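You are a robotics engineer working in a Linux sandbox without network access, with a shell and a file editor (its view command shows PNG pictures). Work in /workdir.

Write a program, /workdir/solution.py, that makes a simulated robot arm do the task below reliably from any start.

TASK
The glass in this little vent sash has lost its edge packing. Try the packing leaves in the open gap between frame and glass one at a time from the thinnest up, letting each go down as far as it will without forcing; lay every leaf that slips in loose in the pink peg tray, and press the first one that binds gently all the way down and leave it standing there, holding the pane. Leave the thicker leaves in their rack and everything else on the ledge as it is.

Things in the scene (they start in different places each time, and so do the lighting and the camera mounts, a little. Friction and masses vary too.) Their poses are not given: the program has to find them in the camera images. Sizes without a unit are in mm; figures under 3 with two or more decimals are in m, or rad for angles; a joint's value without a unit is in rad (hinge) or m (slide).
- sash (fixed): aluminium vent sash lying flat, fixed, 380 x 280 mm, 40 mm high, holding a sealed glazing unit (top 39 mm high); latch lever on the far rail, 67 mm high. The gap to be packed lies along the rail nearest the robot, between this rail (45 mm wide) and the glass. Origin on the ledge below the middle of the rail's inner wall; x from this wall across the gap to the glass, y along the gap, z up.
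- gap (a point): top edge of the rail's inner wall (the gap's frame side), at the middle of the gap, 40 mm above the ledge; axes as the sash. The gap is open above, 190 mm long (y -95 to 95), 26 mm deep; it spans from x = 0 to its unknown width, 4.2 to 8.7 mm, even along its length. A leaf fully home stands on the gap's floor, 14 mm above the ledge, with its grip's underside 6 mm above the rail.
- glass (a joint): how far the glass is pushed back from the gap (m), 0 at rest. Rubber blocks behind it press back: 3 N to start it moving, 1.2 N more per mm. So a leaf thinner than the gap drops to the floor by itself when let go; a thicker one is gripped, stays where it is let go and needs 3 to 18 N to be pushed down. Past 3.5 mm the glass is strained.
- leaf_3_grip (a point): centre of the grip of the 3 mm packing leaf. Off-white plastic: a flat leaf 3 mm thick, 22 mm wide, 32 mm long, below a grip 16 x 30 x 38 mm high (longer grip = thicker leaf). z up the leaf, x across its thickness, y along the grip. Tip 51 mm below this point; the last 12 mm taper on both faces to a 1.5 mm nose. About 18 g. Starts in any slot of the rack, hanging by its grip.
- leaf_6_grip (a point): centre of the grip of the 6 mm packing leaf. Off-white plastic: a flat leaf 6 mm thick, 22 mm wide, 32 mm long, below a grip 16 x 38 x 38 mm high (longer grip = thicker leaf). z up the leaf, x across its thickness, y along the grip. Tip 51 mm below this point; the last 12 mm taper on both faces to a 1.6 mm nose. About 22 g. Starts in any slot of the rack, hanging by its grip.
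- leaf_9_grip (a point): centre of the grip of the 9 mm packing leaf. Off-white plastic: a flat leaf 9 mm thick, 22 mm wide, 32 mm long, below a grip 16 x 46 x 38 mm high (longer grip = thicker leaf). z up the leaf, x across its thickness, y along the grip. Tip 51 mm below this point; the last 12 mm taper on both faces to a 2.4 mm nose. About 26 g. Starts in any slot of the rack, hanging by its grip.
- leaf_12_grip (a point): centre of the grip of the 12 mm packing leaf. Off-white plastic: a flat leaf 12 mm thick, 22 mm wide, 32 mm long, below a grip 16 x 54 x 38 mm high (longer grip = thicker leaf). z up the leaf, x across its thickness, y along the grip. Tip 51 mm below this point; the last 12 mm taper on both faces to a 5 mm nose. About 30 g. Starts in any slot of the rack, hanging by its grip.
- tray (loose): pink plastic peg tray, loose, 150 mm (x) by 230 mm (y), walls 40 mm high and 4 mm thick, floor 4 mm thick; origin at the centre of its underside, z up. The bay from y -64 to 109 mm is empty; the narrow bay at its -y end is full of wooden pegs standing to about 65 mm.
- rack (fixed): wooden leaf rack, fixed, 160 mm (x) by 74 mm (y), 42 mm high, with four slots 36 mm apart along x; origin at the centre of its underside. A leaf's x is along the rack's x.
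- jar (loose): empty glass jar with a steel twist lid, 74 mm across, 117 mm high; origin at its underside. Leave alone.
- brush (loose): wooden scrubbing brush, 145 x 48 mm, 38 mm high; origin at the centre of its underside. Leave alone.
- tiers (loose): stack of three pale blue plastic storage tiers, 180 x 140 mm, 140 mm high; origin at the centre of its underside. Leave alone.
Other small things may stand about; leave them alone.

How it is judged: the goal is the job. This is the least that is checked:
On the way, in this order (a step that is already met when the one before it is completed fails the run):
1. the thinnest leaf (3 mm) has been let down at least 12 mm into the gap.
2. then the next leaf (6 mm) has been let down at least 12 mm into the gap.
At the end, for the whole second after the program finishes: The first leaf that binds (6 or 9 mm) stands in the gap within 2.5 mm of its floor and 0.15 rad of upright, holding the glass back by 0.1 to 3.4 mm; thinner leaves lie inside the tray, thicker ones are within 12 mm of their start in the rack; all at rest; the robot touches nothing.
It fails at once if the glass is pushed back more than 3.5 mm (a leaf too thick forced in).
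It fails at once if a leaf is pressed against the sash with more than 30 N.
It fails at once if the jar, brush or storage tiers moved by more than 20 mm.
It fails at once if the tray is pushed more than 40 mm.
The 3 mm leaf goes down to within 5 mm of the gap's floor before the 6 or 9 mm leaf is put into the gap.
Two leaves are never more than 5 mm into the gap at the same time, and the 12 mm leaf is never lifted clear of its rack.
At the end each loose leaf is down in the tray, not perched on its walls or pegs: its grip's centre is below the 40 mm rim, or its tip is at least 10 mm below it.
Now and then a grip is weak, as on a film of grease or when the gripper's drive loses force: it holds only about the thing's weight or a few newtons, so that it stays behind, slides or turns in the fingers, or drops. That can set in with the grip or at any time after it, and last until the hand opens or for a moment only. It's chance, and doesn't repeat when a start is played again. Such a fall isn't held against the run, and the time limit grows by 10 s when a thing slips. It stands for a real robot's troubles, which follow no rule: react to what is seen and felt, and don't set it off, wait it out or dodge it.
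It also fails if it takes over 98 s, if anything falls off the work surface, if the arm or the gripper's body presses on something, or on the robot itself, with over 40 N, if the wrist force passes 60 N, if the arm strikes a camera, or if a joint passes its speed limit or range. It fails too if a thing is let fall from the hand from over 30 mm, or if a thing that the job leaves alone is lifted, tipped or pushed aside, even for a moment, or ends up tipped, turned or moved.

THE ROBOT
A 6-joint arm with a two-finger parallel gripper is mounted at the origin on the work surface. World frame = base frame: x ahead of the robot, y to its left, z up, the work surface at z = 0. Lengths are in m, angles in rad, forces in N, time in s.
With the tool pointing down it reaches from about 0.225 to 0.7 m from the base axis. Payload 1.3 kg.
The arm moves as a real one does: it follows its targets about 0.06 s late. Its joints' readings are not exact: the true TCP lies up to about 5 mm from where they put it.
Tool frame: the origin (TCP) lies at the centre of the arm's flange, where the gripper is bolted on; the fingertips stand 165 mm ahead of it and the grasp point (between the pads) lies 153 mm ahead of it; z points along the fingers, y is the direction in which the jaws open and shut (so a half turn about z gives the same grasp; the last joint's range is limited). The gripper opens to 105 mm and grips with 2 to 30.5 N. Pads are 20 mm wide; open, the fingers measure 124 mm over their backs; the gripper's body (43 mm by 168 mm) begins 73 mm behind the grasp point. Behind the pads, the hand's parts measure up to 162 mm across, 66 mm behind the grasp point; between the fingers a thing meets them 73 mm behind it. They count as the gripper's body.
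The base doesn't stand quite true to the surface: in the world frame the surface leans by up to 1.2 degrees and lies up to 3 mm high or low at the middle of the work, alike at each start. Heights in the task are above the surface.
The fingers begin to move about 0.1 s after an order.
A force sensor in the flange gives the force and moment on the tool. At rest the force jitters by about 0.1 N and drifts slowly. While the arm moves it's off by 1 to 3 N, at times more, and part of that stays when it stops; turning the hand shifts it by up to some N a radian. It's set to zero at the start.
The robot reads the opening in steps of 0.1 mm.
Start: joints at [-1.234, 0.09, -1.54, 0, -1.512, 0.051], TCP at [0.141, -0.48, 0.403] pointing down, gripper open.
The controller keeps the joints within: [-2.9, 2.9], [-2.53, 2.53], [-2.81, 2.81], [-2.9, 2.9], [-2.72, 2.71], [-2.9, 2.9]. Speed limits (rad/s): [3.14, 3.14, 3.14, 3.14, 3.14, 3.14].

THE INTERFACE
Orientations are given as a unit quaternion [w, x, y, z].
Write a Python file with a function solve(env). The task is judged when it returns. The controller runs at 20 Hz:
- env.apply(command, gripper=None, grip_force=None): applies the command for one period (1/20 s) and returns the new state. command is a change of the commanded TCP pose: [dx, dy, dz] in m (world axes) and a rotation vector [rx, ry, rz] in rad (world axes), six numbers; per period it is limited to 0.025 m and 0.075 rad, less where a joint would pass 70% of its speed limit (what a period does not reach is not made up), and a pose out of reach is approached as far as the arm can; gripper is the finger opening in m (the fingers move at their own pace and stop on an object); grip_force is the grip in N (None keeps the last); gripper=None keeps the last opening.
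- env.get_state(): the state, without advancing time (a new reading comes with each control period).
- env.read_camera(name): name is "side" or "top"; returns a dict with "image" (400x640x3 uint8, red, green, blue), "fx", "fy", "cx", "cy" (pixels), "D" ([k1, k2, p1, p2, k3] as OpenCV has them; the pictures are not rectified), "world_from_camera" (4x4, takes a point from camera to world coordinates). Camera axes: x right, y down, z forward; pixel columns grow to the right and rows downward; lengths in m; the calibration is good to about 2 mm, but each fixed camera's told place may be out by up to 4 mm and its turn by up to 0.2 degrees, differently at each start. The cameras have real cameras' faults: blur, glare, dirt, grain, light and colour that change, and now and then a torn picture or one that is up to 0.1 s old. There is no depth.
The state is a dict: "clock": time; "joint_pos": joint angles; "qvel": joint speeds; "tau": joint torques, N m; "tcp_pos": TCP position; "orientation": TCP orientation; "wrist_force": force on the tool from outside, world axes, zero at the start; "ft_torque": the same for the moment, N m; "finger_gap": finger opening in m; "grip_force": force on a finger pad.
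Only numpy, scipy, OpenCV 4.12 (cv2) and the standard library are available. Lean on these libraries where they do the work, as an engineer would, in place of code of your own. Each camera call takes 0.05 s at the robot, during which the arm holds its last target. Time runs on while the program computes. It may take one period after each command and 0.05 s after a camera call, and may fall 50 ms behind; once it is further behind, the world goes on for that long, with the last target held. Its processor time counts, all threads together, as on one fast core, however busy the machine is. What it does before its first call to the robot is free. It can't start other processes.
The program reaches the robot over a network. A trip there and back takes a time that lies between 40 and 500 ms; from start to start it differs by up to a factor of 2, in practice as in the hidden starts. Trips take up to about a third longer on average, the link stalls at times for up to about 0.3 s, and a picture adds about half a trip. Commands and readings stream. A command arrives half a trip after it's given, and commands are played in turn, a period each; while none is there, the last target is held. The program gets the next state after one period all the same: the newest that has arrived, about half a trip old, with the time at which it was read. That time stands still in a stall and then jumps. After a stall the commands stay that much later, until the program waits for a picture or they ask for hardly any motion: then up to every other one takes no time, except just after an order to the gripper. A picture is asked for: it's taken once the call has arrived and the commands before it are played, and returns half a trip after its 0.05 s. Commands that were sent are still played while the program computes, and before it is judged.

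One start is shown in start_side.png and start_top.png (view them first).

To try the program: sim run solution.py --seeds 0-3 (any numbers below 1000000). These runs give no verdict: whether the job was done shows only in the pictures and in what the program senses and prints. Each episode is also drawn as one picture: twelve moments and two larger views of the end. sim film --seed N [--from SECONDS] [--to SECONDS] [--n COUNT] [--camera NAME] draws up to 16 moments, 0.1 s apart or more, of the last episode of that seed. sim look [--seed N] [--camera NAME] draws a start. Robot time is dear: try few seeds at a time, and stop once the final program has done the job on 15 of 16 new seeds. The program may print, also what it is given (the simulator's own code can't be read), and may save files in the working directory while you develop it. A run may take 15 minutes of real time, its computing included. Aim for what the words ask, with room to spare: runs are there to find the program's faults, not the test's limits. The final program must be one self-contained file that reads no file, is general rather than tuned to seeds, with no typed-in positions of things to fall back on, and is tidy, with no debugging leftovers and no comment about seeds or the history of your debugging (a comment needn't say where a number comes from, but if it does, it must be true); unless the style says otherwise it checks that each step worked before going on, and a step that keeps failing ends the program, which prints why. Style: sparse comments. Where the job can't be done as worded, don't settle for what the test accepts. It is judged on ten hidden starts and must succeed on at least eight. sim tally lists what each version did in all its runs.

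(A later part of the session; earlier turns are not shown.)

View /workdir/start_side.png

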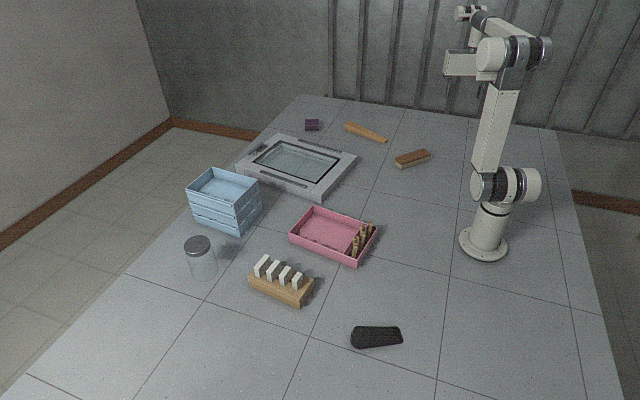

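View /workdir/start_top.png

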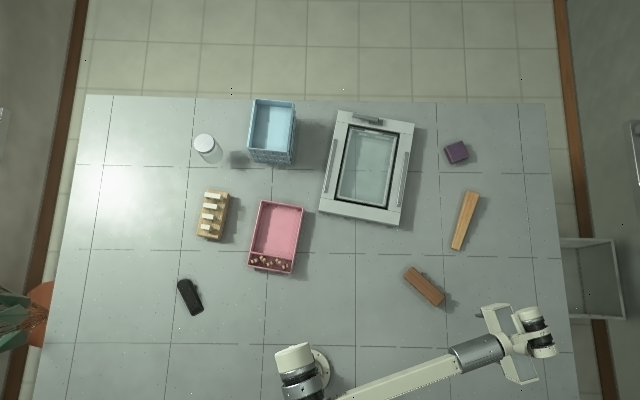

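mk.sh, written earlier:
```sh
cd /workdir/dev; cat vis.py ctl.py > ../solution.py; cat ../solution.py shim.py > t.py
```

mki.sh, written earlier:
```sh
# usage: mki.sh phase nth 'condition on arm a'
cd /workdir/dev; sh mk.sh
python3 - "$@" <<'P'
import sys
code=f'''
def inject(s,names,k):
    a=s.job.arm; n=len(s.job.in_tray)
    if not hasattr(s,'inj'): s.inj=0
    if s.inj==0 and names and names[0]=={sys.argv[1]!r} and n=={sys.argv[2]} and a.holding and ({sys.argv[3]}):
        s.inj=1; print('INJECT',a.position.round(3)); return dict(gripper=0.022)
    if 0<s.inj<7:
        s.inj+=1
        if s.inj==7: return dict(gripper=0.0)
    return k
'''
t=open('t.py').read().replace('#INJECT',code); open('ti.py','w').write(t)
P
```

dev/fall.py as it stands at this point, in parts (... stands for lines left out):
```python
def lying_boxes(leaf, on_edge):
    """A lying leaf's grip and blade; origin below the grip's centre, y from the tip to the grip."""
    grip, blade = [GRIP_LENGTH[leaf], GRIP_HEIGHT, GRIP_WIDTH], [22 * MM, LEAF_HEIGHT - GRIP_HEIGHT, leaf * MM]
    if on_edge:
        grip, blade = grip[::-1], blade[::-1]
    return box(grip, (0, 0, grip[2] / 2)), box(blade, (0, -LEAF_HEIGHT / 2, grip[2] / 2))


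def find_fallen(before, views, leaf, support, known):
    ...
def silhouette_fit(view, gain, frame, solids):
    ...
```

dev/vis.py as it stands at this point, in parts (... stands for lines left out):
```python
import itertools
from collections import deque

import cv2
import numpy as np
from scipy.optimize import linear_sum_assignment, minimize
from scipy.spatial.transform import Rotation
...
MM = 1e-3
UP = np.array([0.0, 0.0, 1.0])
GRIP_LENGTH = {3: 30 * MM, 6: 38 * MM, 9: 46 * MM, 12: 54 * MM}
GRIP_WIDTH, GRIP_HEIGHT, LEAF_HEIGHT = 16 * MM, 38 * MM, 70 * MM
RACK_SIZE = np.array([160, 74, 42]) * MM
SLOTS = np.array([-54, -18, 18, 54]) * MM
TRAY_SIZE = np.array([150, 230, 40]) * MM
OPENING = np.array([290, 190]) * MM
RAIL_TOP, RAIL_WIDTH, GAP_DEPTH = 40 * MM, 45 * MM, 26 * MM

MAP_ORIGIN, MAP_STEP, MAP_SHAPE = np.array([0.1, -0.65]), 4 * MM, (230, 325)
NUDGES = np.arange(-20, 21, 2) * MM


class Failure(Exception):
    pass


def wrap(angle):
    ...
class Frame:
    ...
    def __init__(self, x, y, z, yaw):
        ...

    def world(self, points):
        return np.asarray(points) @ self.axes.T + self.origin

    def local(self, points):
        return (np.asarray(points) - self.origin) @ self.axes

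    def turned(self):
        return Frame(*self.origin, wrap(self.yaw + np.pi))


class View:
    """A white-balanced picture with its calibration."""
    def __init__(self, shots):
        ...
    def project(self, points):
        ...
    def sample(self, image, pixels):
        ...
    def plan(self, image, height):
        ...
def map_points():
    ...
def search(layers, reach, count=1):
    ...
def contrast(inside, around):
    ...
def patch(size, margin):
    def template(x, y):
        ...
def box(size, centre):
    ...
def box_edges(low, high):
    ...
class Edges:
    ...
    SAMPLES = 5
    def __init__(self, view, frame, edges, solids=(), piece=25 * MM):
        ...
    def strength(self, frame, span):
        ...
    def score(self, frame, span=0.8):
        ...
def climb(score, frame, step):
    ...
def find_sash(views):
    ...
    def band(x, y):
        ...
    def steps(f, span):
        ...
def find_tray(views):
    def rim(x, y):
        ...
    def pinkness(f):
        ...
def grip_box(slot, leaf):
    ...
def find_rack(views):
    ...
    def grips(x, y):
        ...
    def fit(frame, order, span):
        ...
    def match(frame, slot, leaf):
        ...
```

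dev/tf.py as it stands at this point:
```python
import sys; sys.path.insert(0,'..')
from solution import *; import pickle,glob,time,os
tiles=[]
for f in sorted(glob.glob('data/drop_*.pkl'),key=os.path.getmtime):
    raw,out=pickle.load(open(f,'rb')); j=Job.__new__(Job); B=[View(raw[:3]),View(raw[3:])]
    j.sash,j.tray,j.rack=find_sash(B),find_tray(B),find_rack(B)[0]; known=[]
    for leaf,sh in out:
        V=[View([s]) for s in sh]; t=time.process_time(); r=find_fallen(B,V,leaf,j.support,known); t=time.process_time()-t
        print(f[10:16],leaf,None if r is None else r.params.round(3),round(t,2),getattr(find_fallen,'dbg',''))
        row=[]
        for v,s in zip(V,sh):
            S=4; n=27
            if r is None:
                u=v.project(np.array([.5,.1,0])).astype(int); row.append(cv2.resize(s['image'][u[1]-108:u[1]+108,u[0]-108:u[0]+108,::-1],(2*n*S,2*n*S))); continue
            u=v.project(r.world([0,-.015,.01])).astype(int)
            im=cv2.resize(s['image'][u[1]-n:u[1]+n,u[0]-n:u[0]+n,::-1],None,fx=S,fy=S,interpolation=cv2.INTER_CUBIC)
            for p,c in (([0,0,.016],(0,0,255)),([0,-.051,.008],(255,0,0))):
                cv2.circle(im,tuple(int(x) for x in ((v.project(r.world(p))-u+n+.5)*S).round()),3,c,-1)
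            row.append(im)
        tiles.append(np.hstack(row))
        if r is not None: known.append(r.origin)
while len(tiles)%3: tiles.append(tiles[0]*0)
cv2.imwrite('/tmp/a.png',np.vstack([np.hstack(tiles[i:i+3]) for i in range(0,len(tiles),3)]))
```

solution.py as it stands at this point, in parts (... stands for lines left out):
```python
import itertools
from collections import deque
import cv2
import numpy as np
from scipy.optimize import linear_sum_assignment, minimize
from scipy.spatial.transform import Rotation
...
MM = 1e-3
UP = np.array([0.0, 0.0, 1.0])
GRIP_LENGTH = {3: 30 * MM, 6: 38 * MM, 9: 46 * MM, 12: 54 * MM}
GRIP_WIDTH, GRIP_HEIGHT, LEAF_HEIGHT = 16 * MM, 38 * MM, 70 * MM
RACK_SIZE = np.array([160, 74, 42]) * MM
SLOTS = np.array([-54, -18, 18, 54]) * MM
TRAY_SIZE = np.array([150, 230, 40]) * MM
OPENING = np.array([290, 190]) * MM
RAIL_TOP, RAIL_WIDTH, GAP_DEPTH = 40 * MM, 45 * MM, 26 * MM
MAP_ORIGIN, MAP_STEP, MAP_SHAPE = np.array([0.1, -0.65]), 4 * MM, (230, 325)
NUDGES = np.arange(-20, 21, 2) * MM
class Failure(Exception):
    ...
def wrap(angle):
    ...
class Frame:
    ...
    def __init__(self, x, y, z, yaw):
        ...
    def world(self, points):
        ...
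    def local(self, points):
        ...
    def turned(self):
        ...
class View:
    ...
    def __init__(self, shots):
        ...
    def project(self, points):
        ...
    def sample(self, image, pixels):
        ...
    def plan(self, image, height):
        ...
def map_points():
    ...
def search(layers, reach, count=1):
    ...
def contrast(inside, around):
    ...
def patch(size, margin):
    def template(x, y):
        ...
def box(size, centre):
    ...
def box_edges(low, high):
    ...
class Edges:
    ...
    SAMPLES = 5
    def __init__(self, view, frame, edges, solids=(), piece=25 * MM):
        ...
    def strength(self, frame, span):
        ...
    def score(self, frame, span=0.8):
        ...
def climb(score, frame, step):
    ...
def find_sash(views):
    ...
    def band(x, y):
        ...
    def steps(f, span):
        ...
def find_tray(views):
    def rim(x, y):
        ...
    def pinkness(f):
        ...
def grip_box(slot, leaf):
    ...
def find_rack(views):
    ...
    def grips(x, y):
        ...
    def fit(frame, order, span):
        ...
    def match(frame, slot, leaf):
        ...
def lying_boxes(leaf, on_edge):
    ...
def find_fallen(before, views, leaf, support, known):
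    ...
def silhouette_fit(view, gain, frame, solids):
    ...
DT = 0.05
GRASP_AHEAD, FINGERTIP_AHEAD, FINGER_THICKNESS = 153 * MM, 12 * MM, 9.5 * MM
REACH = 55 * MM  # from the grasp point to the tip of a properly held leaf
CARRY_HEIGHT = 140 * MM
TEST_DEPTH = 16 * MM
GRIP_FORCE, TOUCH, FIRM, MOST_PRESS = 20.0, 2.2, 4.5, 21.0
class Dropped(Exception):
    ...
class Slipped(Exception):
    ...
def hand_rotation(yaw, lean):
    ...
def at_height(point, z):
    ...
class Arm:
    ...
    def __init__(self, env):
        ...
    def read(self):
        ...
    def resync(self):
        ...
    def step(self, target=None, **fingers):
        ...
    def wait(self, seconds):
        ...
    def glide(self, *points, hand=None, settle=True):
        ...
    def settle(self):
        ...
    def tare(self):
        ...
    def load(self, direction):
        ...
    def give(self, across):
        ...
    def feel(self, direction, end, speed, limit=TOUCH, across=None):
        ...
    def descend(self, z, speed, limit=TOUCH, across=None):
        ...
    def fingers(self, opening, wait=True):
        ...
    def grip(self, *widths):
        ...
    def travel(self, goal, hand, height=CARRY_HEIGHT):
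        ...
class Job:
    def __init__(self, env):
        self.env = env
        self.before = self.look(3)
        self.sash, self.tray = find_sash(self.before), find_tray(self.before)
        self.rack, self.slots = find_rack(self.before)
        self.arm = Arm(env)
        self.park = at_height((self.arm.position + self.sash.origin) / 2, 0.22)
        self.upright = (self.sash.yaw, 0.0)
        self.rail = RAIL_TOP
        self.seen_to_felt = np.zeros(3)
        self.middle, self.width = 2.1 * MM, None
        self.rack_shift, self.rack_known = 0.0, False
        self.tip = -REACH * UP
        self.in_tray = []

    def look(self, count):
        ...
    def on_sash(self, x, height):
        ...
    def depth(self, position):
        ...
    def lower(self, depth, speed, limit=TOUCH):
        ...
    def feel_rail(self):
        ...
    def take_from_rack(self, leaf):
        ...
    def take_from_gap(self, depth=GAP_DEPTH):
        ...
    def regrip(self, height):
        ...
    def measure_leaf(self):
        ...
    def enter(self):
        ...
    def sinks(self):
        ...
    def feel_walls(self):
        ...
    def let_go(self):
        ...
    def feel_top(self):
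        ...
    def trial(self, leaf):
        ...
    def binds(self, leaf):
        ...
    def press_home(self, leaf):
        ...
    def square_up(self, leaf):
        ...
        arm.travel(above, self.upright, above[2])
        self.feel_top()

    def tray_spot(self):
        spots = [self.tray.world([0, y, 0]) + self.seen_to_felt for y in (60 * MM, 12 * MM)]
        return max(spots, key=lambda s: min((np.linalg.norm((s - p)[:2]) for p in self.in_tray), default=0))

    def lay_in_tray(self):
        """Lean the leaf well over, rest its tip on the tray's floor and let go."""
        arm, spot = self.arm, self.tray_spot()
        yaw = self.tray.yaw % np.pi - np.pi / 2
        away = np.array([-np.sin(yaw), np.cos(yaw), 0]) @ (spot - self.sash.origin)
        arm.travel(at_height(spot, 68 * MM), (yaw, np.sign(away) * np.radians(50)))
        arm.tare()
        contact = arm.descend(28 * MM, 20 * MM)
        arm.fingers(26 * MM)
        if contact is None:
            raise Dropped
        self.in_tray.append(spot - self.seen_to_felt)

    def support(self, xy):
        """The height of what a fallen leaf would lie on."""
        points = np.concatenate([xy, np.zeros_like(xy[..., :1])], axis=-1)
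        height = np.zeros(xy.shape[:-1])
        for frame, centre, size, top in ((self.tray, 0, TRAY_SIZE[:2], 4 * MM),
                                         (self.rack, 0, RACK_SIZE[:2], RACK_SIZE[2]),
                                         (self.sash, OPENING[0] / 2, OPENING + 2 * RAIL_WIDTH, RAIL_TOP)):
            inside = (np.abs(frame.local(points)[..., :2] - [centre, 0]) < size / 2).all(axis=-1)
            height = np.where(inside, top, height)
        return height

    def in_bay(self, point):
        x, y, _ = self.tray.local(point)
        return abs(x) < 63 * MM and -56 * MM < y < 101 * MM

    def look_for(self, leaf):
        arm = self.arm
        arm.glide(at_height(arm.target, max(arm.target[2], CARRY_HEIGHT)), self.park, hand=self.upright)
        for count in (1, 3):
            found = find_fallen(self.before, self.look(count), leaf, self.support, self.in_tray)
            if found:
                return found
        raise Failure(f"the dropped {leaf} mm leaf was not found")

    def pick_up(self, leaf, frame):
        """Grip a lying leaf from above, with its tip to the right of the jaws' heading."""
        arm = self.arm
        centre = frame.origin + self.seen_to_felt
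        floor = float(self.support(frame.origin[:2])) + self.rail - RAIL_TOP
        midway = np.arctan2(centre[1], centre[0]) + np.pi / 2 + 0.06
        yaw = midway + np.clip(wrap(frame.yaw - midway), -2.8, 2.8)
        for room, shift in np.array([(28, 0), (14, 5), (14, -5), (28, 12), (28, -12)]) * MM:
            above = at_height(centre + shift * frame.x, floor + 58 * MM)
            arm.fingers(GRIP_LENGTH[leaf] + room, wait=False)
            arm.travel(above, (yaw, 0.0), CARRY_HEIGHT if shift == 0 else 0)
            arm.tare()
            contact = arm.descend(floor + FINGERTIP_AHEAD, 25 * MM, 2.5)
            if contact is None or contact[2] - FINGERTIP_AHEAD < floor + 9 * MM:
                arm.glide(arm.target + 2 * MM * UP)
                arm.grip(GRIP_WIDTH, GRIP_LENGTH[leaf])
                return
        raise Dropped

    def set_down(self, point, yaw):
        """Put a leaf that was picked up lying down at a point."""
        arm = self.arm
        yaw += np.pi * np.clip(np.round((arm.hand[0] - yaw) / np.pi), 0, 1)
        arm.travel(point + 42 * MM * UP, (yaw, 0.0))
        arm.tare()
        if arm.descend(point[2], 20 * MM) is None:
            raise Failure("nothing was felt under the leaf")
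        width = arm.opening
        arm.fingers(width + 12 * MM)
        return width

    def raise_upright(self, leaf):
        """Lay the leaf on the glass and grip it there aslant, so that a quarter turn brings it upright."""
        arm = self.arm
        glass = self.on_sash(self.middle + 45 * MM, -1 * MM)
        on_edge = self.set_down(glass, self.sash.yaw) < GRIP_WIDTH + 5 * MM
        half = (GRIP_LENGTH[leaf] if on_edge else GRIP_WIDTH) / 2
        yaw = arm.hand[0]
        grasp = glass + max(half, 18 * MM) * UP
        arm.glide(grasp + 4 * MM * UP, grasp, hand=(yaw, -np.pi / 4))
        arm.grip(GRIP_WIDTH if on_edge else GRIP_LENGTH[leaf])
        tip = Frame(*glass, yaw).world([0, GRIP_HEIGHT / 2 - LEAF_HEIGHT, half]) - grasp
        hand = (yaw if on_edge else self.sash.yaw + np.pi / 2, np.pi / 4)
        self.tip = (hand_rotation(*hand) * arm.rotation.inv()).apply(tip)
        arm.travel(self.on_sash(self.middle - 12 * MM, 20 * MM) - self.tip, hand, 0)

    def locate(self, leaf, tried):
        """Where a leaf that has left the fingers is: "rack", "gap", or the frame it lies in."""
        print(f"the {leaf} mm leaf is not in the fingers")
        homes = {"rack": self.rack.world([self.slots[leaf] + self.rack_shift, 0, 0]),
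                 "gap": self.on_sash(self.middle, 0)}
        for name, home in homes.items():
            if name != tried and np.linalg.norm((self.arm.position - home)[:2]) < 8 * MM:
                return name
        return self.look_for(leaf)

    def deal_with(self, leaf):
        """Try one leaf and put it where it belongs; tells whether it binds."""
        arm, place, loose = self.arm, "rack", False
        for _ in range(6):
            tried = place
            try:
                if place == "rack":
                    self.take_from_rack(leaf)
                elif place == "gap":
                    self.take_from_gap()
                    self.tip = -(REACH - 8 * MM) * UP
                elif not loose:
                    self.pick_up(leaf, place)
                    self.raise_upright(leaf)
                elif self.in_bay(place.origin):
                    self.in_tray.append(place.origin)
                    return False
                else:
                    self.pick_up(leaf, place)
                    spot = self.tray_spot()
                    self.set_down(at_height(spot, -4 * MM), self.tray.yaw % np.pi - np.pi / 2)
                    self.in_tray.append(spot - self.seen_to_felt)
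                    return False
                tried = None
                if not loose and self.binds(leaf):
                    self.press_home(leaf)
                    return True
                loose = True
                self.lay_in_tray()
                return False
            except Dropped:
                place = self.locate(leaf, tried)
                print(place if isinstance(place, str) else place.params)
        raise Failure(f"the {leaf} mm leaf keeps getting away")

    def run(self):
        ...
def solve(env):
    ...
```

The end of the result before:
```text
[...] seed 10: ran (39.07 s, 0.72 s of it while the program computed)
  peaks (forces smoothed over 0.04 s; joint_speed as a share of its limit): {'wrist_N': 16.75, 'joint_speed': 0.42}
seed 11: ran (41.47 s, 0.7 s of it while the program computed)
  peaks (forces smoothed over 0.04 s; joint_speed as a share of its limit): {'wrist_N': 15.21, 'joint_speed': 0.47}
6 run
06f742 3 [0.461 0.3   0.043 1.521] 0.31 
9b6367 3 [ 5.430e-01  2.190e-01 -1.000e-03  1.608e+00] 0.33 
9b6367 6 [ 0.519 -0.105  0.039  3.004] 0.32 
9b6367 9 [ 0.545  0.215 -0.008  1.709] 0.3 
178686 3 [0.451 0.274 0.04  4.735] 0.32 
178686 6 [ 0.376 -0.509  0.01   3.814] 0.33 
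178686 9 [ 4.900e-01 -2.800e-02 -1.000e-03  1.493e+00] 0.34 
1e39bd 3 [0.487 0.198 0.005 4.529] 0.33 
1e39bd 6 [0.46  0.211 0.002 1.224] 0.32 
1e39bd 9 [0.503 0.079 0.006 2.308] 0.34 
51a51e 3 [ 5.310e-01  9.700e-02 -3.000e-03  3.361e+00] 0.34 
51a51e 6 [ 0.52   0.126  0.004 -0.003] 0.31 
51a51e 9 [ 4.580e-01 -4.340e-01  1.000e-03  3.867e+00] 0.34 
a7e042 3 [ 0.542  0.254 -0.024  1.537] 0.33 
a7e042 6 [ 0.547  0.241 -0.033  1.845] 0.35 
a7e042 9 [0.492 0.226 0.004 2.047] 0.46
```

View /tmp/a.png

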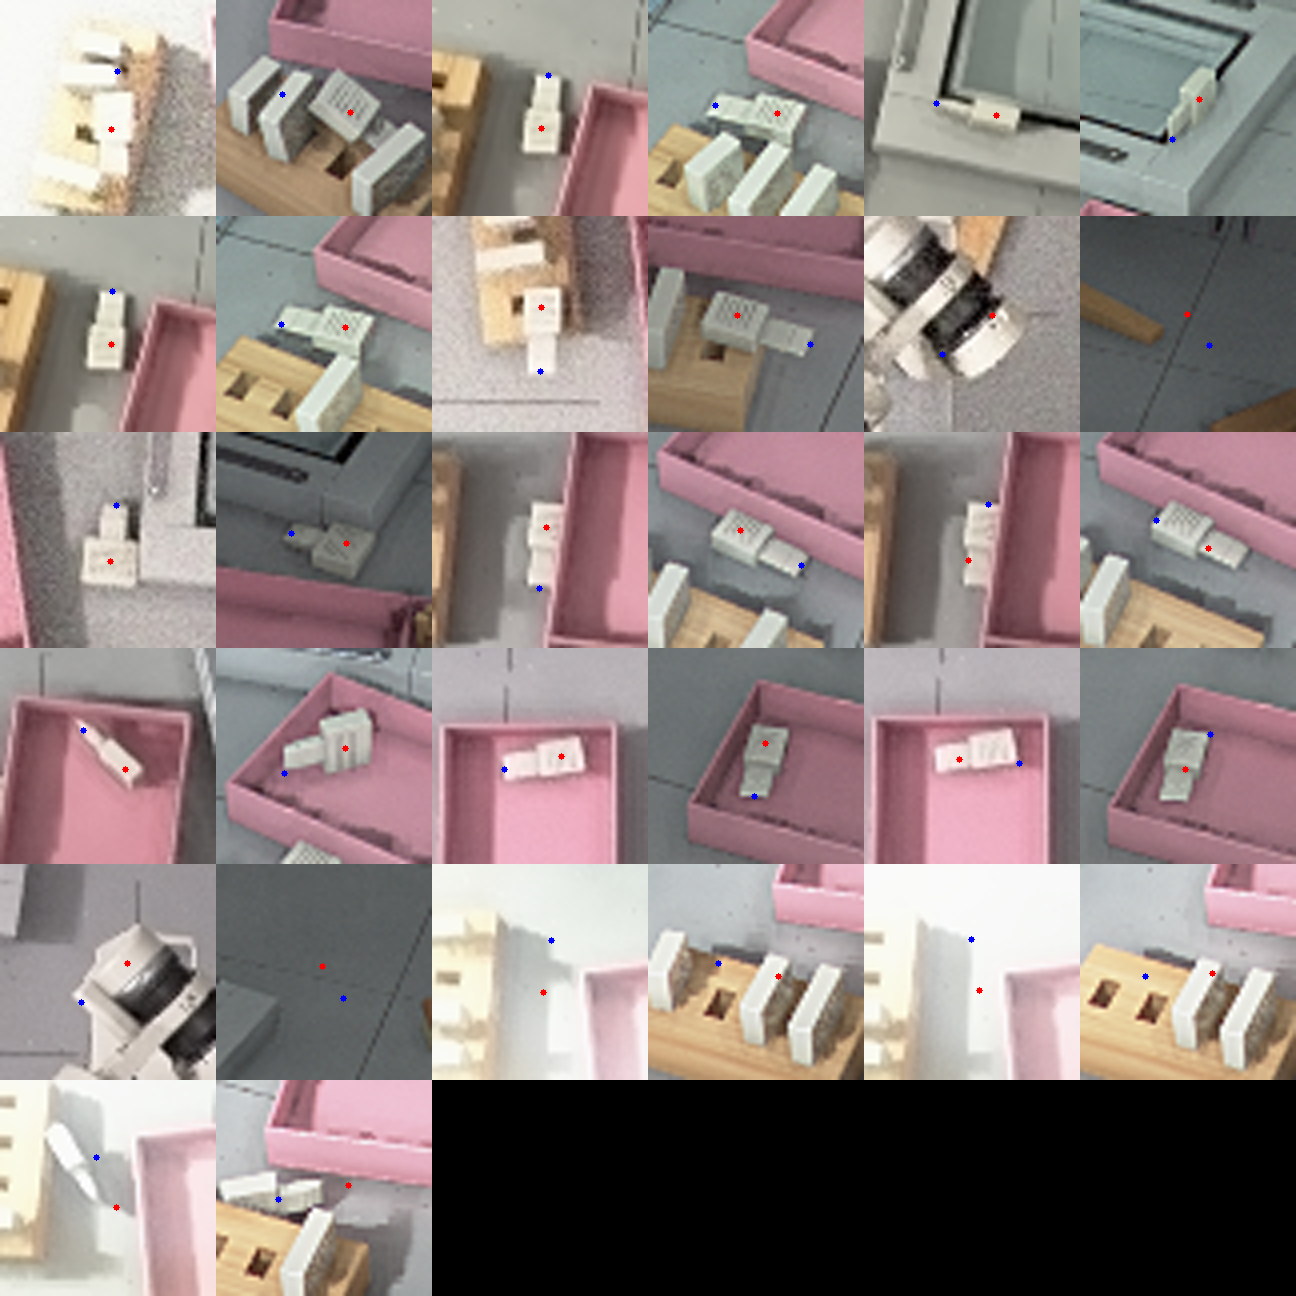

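```bash
cd /workdir/dev; python3 - <<'E'
import sys; sys.path.insert(0,'..')
from solution import *; import pickle
rows=[]
for h,k in (('a7e042',0),('a7e042',2),('178686',1),('51a51e',2)):
    raw,out=pickle.load(open(f'data/drop_{h}.pkl','rb')); B=[View(raw[:3]),View(raw[3:])]; sh=out[k][1]; V=[View([s]) for s in sh]; r=[]
    for o,n,s,(y,x) in zip(B,V,sh,((140,170),(130,220))):
        g=np.clip(np.log(n.rgb.min(2)/np.maximum(o.rgb.min(2),.9)+.01)-.06,0,.3)/.3*255
        r+=[s['image'][y:y+180,x:x+240,::-1],cv2.cvtColor(g.astype(np.uint8),8)[y:y+180,x:x+240]]
    rows.append(np.hstack(r))
cv2.imwrite('/tmp/a.png',cv2.resize(np.vstack(rows),None,fx=2,fy=2,interpolation=cv2.INTER_CUBIC))
E
```

View /tmp/a.png

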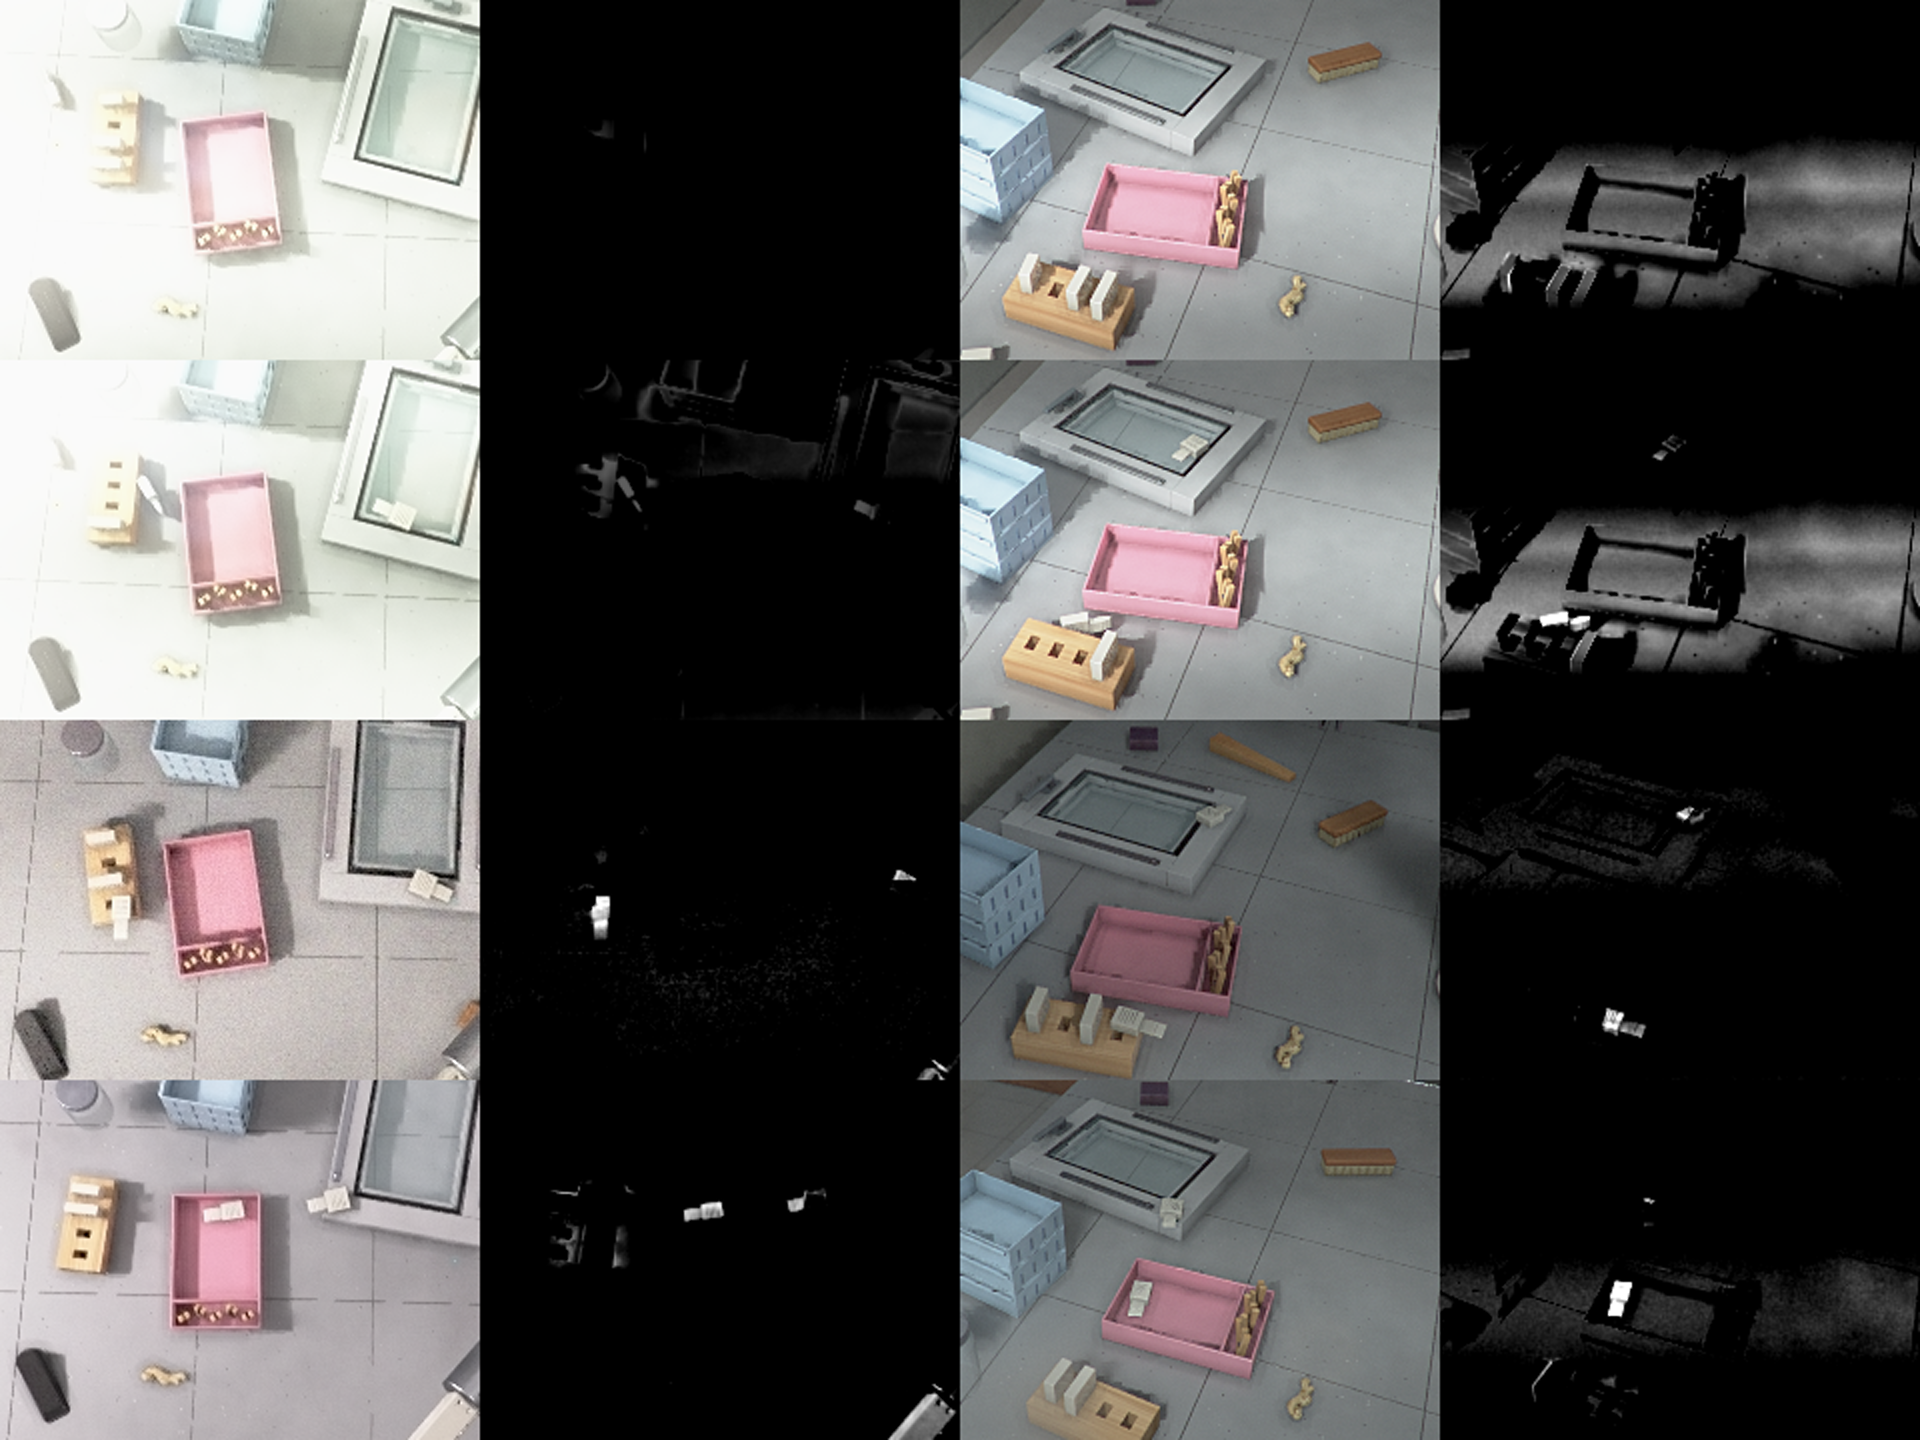

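```bash
cd /workdir/dev; cat > fall.py <<'E'


def lying_boxes(leaf, on_edge):
    """A lying leaf's grip and blade; origin below the grip's centre, y from the tip to the grip."""
    grip, blade = [GRIP_LENGTH[leaf], GRIP_HEIGHT, GRIP_WIDTH], [22 * MM, LEAF_HEIGHT - GRIP_HEIGHT, leaf * MM]
    if on_edge:
        grip, blade = grip[::-1], blade[::-1]
    return box(grip, (0, 0, grip[2] / 2)), box(blade, (0, -LEAF_HEIGHT / 2, grip[2] / 2))


class Change:
    """What has turned off-white in one camera's picture since an earlier one."""
    HALF, MARGIN = 36, 14

    def __init__(self, old, new):
        ratio = np.clip((new.rgb + 0.05) / (old.rgb + 0.05) * 128, 0, 255).astype(np.uint8)
        light = cv2.resize(cv2.medianBlur(ratio[::2, ::2].copy(), 21), ratio.shape[1::-1]) / np.float32(128)
        rgb = new.rgb / np.maximum(light, 0.5)
        rise = np.log((rgb + 0.05) / (np.maximum(old.rgb, 0.9) + 0.05))
        cream = np.log((rgb + 0.05) / (old.rgb + 0.05)) @ np.float32([1, 0, -1])
        pale = np.ptp(rgb, axis=2) < 0.3 * rgb.max(axis=2)
        self.gain = pale * np.clip((rise.max(axis=2) + np.clip(cream, 0, 0.15) - 0.05) / 0.2, 0, 1)
        self.view = copy.copy(new)
        self.view.features = new.features - old.features

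    def paint(self, image, corner, frame, solids, colour):
        for low, high in solids:
            pixels = self.view.project(frame.world(list(itertools.product(*zip(low, high))))) - corner
            cv2.fillConvexPoly(image, cv2.convexHull(np.round(pixels * 16).astype(np.int32)), colour, shift=4)

    def match(self, frame, solids):
        """How well the solids' silhouette fits, for each nudge of the frame in x and y."""
        centre = self.view.project(frame.origin)
        middle = np.round(centre)
        mask = np.zeros((2 * self.HALF + 1,) * 2, np.float32)
        self.paint(mask, middle - self.HALF, frame, solids, 1.0)
        ring = cv2.dilate(mask, np.ones((5, 5))) - mask
        window = cv2.getRectSubPix(self.gain, (len(mask) + 2 * self.MARGIN,) * 2, tuple(middle))
        fits = cv2.matchTemplate(window, (mask - 0.5 * ring) / np.sqrt(mask.sum()), cv2.TM_CCORR)
        return self.view.sample(fits, self.view.project(frame.origin + NUDGES) - centre + self.MARGIN)

    def erase(self, frame, solids):
        self.paint(self.gain, 0, frame, [(low - 5 * MM, high + 5 * MM) for low, high in solids], 0.0)


def fit_lying(changes, leaf, spot):
    """The score, frame and solids of the lying leaf that best explains the changes about a spot."""
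    results = []
    for on_edge in (False, True):
        solids, starts = lying_boxes(leaf, on_edge), []
        for yaw in np.arange(24) * np.pi / 12:
            fits = sum(c.match(Frame(*spot, yaw), solids) for c in changes)
            starts.append((fits.max(), Frame(*(spot + NUDGES.reshape(-1, 3)[fits.argmax()]), yaw)))
        best = max(starts, key=lambda s: s[0])
        rival = max((s for s in starts if abs(wrap(s[1].yaw - best[1].yaw)) > 2), key=lambda s: s[0])
        for fit, frame in (best, rival):
            models = [Edges(c.view, frame, [e for s in solids for e in box_edges(*s)], solids, 15 * MM)
                      for c in changes]
            frame = climb(lambda f: sum(m.score(f) for m in models), frame, 3 * MM)
            edge = sum(m.score(frame) for m in models) / sum(m.weight.sum() for m in models)
            results.append((fit * edge, frame, solids))
    return max(results, key=lambda r: r[0])


def find_fallen(before, views, leaf, support, region, laid):
    """The frame of a fallen leaf within a region of the map, or None; laid maps other leaves to their places."""
    changes = [Change(old, new) for old, new in zip(before, views)]
    for other, spot in laid.items():
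        _, frame, solids = fit_lying(changes, other, spot)
        for change in changes:
            change.erase(frame, solids)
    points = np.dstack([map_points(), support(map_points())])
    plan = sum(c.view.sample(c.gain, c.view.project(points + GRIP_WIDTH * UP)) for c in changes)
    blobs = (cv2.blur(plan, (8, 8)) - cv2.blur(plan, (25, 25))) * region
    results = []
    while len(results) < 3:
        i, j = np.unravel_index(blobs.argmax(), blobs.shape)
        if blobs[i, j] < 0.12:
            break
        results.append(fit_lying(changes, leaf, points[i, j]))
        blobs[np.linalg.norm(points - points[i, j], axis=2) < 35 * MM] = 0
    find_fallen.dbg = [round(float(r[0]), 2) for r in results]
    score, frame, _ = max(results, key=lambda r: r[0], default=(0, None, None))
    return frame if score > 1.0 else None
E
python3 - <<'E'
s=open('vis.py').read()
s=s.replace("NUDGES = np.arange(-20, 21, 2) * MM","NUDGES = np.dstack([*np.mgrid[-26:27:2, -26:27:2], np.zeros((27, 27))]) * MM").replace("import itertools","import copy\nimport itertools")
open('vis.py','w').write(s)
s=open('ctl.py').read()
def rep(a,b):
    global s
    assert a in s,a
    s=s.replace(a,b)
rep("self.in_tray = []","self.laid = {}")
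rep("for p in self.in_tray","for p in self.laid.values()")
rep("def lay_in_tray(self):","def lay_in_tray(self, leaf):")
rep("self.lay_in_tray()","self.lay_in_tray(leaf)")
rep("self.in_tray.append(spot - self.seen_to_felt)","self.laid[leaf] = spot - self.seen_to_felt")
rep("self.in_tray.append(place.origin)","self.laid[leaf] = place.origin")
rep("self.tray.world([0, y, 0])","self.tray.world([0, y, 4 * MM])")
rep("self.support, self.in_tray)","self.support, self.corridor(), self.laid)")
rep('''    def look_for(self''','''    def corridor(self):
        """The part of the map near the way from the rack to the gap."""
        start, way = self.rack.origin[:2], (self.sash.origin - self.rack.origin)[:2]
        offset = map_points() - start
        along = np.clip(offset @ way / (way @ way), -0.1, 1)
        return np.linalg.norm(offset - along[..., None] * way, axis=2) < 0.17

    def look_for(self''')
open('ctl.py','w').write(s)
s=open('tf.py').read()
rep("known=[]","known={}"); rep("j.support,known","j.support,j.corridor(),known"); rep("known.append(r.origin)","known[leaf]=r.origin")
open('tf.py','w').write(s)
E
sed -i 's/in_tray)/laid)/' mki.sh; sh mk.sh; OMP_NUM_THREADS=1 python3 tf.py
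```

View /tmp/a.png

```text
06f742 3 [0.469 0.289 0.04  4.364] 0.48 [5.72, 3.45, 3.49]
9b6367 3 [ 0.543  0.219 -0.002  1.609] 0.51 [11.44, 9.75, 2.65]
9b6367 6 [ 0.519 -0.105  0.039  3.004] 0.61 [7.41, 6.56, 1.08]
9b6367 9 [0.492 0.086 0.002 0.27 ] 0.76 [2.72, 1.02, 1.42]
178686 3 [0.451 0.274 0.04  4.743] 0.51 [9.82, 3.74, 4.05]
178686 6 [ 0.501 -0.225  0.037  5.856] 0.64 [5.4, 3.34, 2.97]
178686 9 [ 4.900e-01 -2.800e-02 -1.000e-03  1.493e+00] 0.76 [10.07, 7.86, 4.74]
1e39bd 3 [0.487 0.198 0.005 4.528] 0.51 [9.14, 7.55, 1.94]
1e39bd 6 [ 0.535 -0.157  0.041  2.502] 0.7 [9.76, 7.4, 1.73]
1e39bd 9 [0.503 0.079 0.006 2.319] 0.81 [9.77, 3.33, 9.97]
51a51e 3 [ 5.310e-01  9.800e-02 -3.000e-03  3.356e+00] 0.53 [10.68, 8.14, 2.05]
51a51e 6 [ 0.549 -0.083  0.035  3.431] 0.67 [5.86, 4.15, 2.99]
51a51e 9 [0.484 0.338 0.026 5.071] 0.78 [3.14, 2.92, 0.88]
a7e042 3 [ 0.611  0.435 -0.012  1.988] 0.53 [3.95, 2.87, 0.76]
a7e042 6 [ 0.514 -0.171  0.04   2.922] 0.7 [4.57, 4.58, 1.21]
a7e042 9 [0.543 0.274 0.007 5.32 ] 0.79 [3.62, 1.12, 3.76]
```

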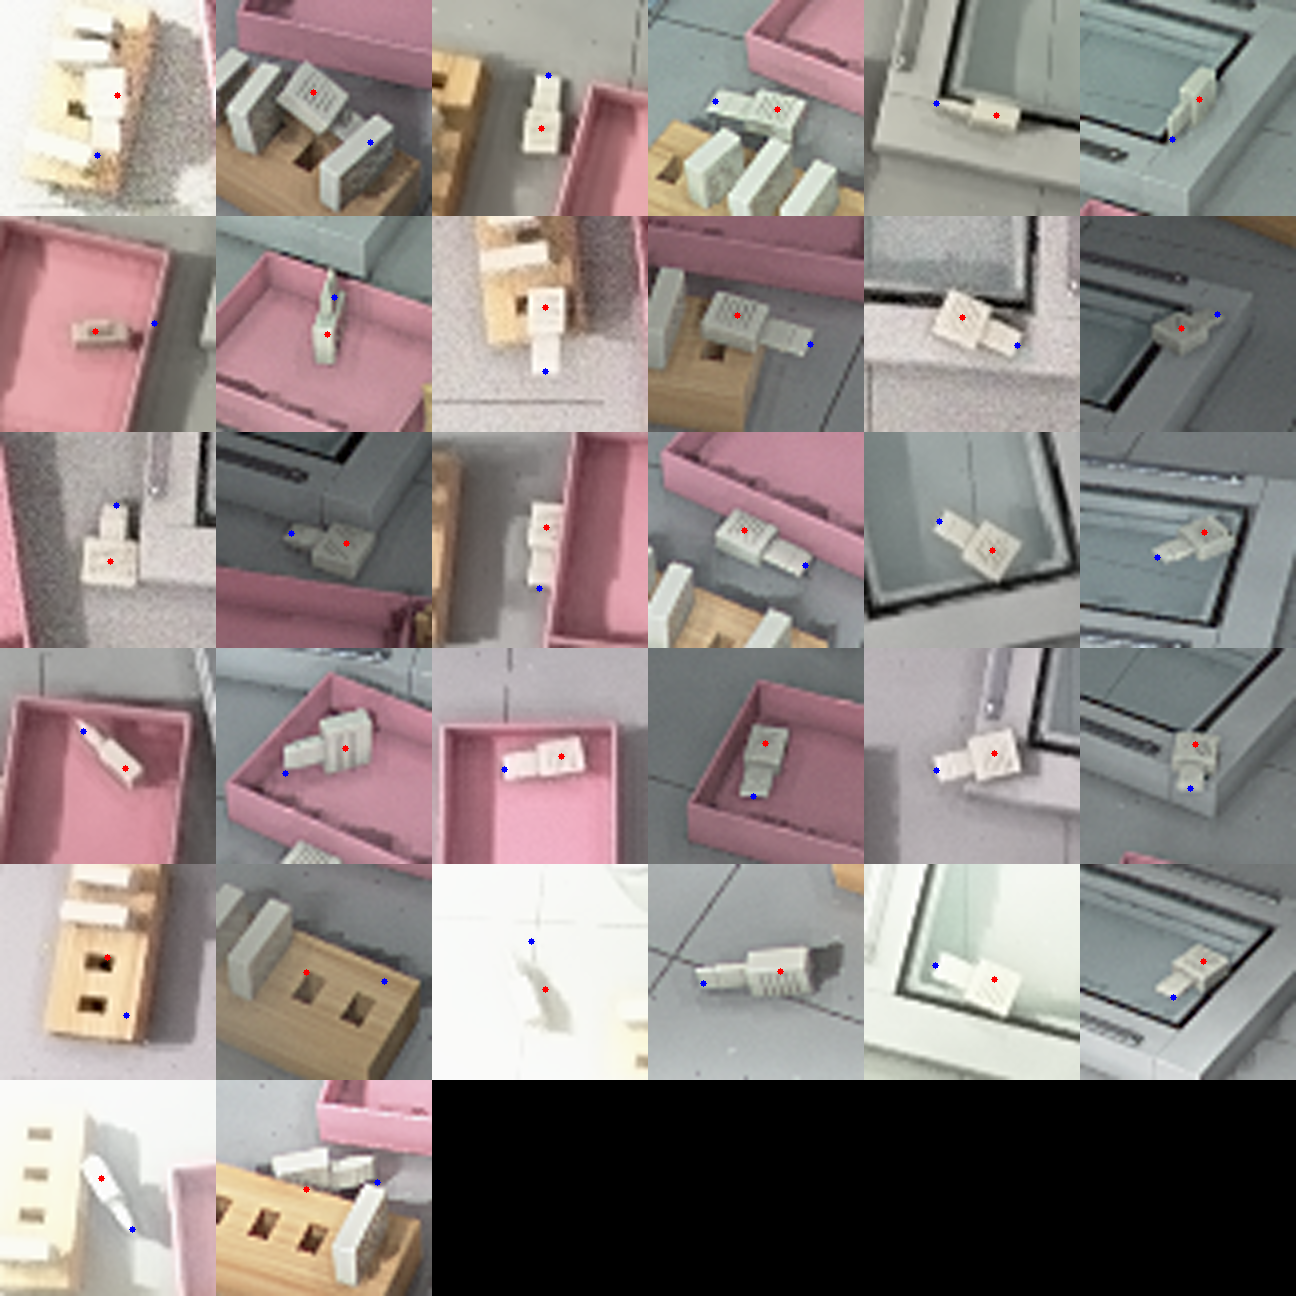

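```bash
cd /workdir/dev; python3 - <<'E'
s=open('ctl.py').read()
def rep(a,b):
    global s
    assert a in s,a
    s=s.replace(a,b)
a=s.index("    def support(self"); b=s.index("    def deal_with")
s=s[:a]+'''    def support(self, xy):
        """The height of what a fallen leaf would lie on."""
        return np.max([4 * MM * self.tray.covers(xy, TRAY_SIZE),
                       RACK_SIZE[2] * self.rack.covers(xy, RACK_SIZE),
                       RAIL_TOP * self.sash.covers(xy, OPENING + 2 * RAIL_WIDTH, (OPENING[0] / 2, 0))], axis=0)

    def obstacles(self, xy, leaf):
        """The height of what the fingers would land on while picking up a leaf."""
        walls = self.tray.covers(xy, TRAY_SIZE) & ~self.tray.covers(xy, BAY_SIZE, BAY_CENTRE)
        grips = [(RACK_SIZE[2] + GRIP_HEIGHT) * self.rack.covers(xy, (GRIP_WIDTH, GRIP_LENGTH[other]), (slot, 0))
                 for other, slot in self.slots.items() if other > leaf]
        return np.max([self.support(xy), TRAY_SIZE[2] * walls, *grips], axis=0)

    def corridor(self):
        """The part of the map near the way from the rack to the gap."""
        start, way = self.rack.origin[:2], (self.sash.origin - self.rack.origin)[:2]
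        offset = map_points() - start
        along = np.clip(offset @ way / (way @ way), -0.1, 1)
        return np.linalg.norm(offset - along[..., None] * way, axis=2) < 0.17

    def locate(self, leaf, tried):
        """Where a leaf that has left the fingers is: "rack", "gap", or the frame it lies in."""
        print(f"the {leaf} mm leaf is not in the fingers")
        arm = self.arm
        homes = {"rack": self.rack.world([self.slots[leaf] + self.rack_shift, 0, 0]),
                 "gap": self.on_sash(self.middle, 0)}
        for name, home in homes.items():
            if name != tried and np.linalg.norm((arm.position - home)[:2]) < 12 * MM:
                return name
        arm.glide(at_height(arm.target, max(arm.target[2], CARRY_HEIGHT)), self.park, hand=self.upright)
        for count in (1, 3):
            views = self.look(count)
            if hangs_in_rack(self.before, views, self.rack, self.slots[leaf], leaf):
                return "rack"
            frame = find_fallen(self.before, views, leaf, self.support, self.corridor(), self.laid)
            if frame:
                return frame
        raise Failure(f"the dropped {leaf} mm leaf was not found")

    def grasps(self, leaf, frame):
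        """Ways to grip a lying leaf as (turn, place on the leaf, width, room), the freest first."""
        floor, ways = self.support(frame.origin[:2]), []
        for turn, room, shift in itertools.product((0, np.pi / 2), (26 * MM, 12 * MM), (0, -7 * MM, 7 * MM)):
            place = np.array([shift, (GRIP_HEIGHT - LEAF_HEIGHT) / 2, 0] if turn else [0, shift, 0])
            width = LEAF_HEIGHT if turn else GRIP_LENGTH[leaf]
            side = np.linspace(width / 2, (width + room) / 2 + FINGER_THICKNESS + 3 * MM, 10)
            swept = np.dstack(np.meshgrid(np.r_[side, -side], np.linspace(-12, 12, 9) * MM, [0]))
            swept = Frame(*frame.world(place), frame.yaw + turn).world(swept)[..., :2]
            blocked = np.mean(self.obstacles(swept, leaf) > floor + 8 * MM)
            ways.append((blocked + 0.02 * turn - room + abs(shift), (turn, place, width, room)))
        return [way for _, way in sorted(ways, key=lambda w: w[0])]

    def pick_up(self, leaf, frame):
        """Grip a lying leaf from above; returns the hand's turn and place relative to it."""
        arm = self.arm
        floor = self.support(frame.origin[:2]) + self.rail - RAIL_TOP
        midway = np.arctan2(frame.origin[1], frame.origin[0]) + np.pi / 2
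        ways = self.grasps(leaf, frame)
        ways = ways[:1] + [w for w in ways if w[0] != ways[0][0]][:2] + ways[1:3]
        for turn, place, width, room in ways:
            if turn:
                turn = min((turn, -turn), key=lambda t: abs(wrap(frame.yaw + t - midway + 0.3)))
            yaw = midway + np.clip(wrap(frame.yaw + turn - midway), -2.75, 2.75)
            above = at_height(frame.world(place) + self.seen_to_felt, max(floor, 20 * MM) + 56 * MM)
            arm.fingers(width + room, wait=False)
            arm.travel(above, (yaw, 0.0), 115 * MM)
            arm.tare()
            contact = arm.descend(floor + FINGERTIP_AHEAD + 2 * MM, 24 * MM, 2.5)
            if contact is None or contact[2] - FINGERTIP_AHEAD < floor + 8 * MM:
                arm.glide(at_height(arm.target, arm.position[2] + 1.5 * MM))
                arm.wait(0.2)
                arm.grip(*([LEAF_HEIGHT] if turn else [GRIP_WIDTH, GRIP_LENGTH[leaf]]))
                return turn, place
        raise Dropped

    def set_down(self, point, yaw, turn, place):
        """Put a leaf that was picked up lying down at a point, along yaw or its reverse; returns its frame."""
        arm = self.arm
        options = [y for y in yaw + np.pi * np.arange(2) if -1 < y + turn - yaw < 4]
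        frame = Frame(*point, min(options, key=lambda y: abs(y + turn - arm.hand[0])))
        arm.travel(frame.world(place) + 38 * MM * UP, (frame.yaw + turn, 0.0), 115 * MM)
        arm.tare()
        if arm.descend(point[2], 18 * MM) is None:
            raise Failure("nothing was felt under the leaf")
        arm.fingers(arm.opening + 14 * MM)
        return frame

    def raise_upright(self, leaf, turn, place):
        """Lay the leaf on the glass and grip it there aslant, so that a quarter turn brings it upright."""
        arm = self.arm
        frame = self.set_down(self.on_sash(self.middle + 45 * MM, -1 * MM), self.sash.yaw, turn, place)
        grasp = frame.world([0, 0, 19 * MM])
        if turn:
            arm.glide(arm.target + 55 * MM * UP, settle=False)
            arm.fingers(GRIP_LENGTH[leaf] + 30 * MM, wait=False)
        arm.travel(grasp, (frame.yaw, -np.pi / 4), grasp[2] + (50 if turn else 4) * MM)
        arm.grip(GRIP_WIDTH, GRIP_LENGTH[leaf])
        on_edge = arm.opening < GRIP_WIDTH + 5 * MM
        half = (GRIP_LENGTH[leaf] if on_edge else GRIP_WIDTH) / 2
        tip = frame.world([0, GRIP_HEIGHT / 2 - LEAF_HEIGHT, half]) - at_height(grasp, arm.position[2])
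        hand = (frame.yaw if on_edge else self.sash.yaw + np.pi / 2, np.pi / 4)
        self.tip = (hand_rotation(*hand) * arm.rotation.inv()).apply(tip)
        arm.travel(self.on_sash(self.middle - 12 * MM, 20 * MM) - self.tip, hand, 0)

'''+s[b:]
rep('''                    self.pick_up(leaf, place)
                    self.raise_upright(leaf)
                elif self.in_bay(place.origin):''','''                    self.raise_upright(leaf, *self.pick_up(leaf, place))
                elif self.tray.covers(place.origin[:2], BAY_SIZE - 12 * MM, BAY_CENTRE):''')
rep('''                    self.pick_up(leaf, place)
                    spot = self.tray_spot()
                    self.set_down(at_height(spot, -4 * MM), self.tray.yaw % np.pi - np.pi / 2)
''','''                    spot = self.tray_spot()
                    self.set_down(spot, self.along_tray, *self.pick_up(leaf, place))
''')
rep('''        yaw = self.tray.yaw % np.pi - np.pi / 2
''','''        yaw = self.along_tray
''')
rep('''        self.upright = (self.sash.yaw, 0.0)
''','''        self.upright = (self.sash.yaw, 0.0)
        self.along_tray = self.tray.yaw % np.pi - np.pi / 2
''')
open('ctl.py','w').write(s)
s=open('vis.py').read()
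rep('''    def turned(self):''','''    def covers(self, xy, size, centre=(0, 0)):
        """Whether points of the map lie in a rectangle of this frame."""
        offset = (xy - self.origin[:2]) @ self.axes[:2, :2] - centre
        return (np.abs(offset) < np.array(size[:2]) / 2).all(axis=-1)

    def turned(self):''')
rep("OPENING = ","BAY_SIZE, BAY_CENTRE = np.array([142, 173]) * MM, (0, 22.5 * MM)\nOPENING = ")
s+='''

def hangs_in_rack(before, views, rack, slot, leaf):
    """Whether a leaf's grip shows in its slot about as clearly as it did at the start."""
    def clarity(pictures, shift):
        solid = grip_box(slot + shift, leaf)
        models = [Edges(v, rack, [e for e in box_edges(*solid) if e[0][2] == solid[1][2]]) for v in pictures]
        return sum(m.weight @ m.strength(rack, 1.0) for m in models)

    return max(clarity(views, s * MM) for s in range(-4, 5, 2)) / clarity(before, 0) #> 0.7
'''
open('vis.py','w').write(s)
E
sh mk.sh; python3 - <<'E'
import sys; sys.path.insert(0,'..')
from solution import *; import pickle,glob,os
for f in sorted(glob.glob('data/drop_*.pkl'),key=os.path.getmtime):
    raw,out=pickle.load(open(f,'rb')); B=[View(raw[:3]),View(raw[3:])]; r,sl=find_rack(B)
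    for leaf,sh in out:
        V=[View([s]) for s in sh]; print(f[10:16],leaf,[round(float(hangs_in_rack(B,V,r,sl[l],l)),2) for l in (3,6,9,12)])
E
```

```text
06f742 3 [0.46, 1.09, 0.43, 0.65]
9b6367 3 [0.63, 0.81, 0.97, 1.01]
9b6367 6 [0.61, 0.37, 0.98, 0.97]
9b6367 9 [0.61, 0.38, 0.51, 0.88]
178686 3 [0.71, 1.0, 1.03, 0.98]
178686 6 [0.71, 0.31, 0.96, 0.9]
178686 9 [0.72, 0.29, 0.62, 0.92]
1e39bd 3 [0.58, 0.91, 0.79, 0.97]
1e39bd 6 [0.61, 0.73, 0.81, 0.98]
1e39bd 9 [0.61, 0.73, 0.59, 0.88]
51a51e 3 [0.52, 0.94, 1.0, 0.94]
51a51e 6 [0.52, 0.74, 0.99, 0.92]
51a51e 9 [0.51, 0.74, 1.01, 0.95]
a7e042 3 [0.34, 0.69, 0.72, 0.94]
a7e042 6 [0.27, 0.48, 0.65, 0.92]
a7e042 9 [0.31, 0.51, 0.22, 0.82]
```

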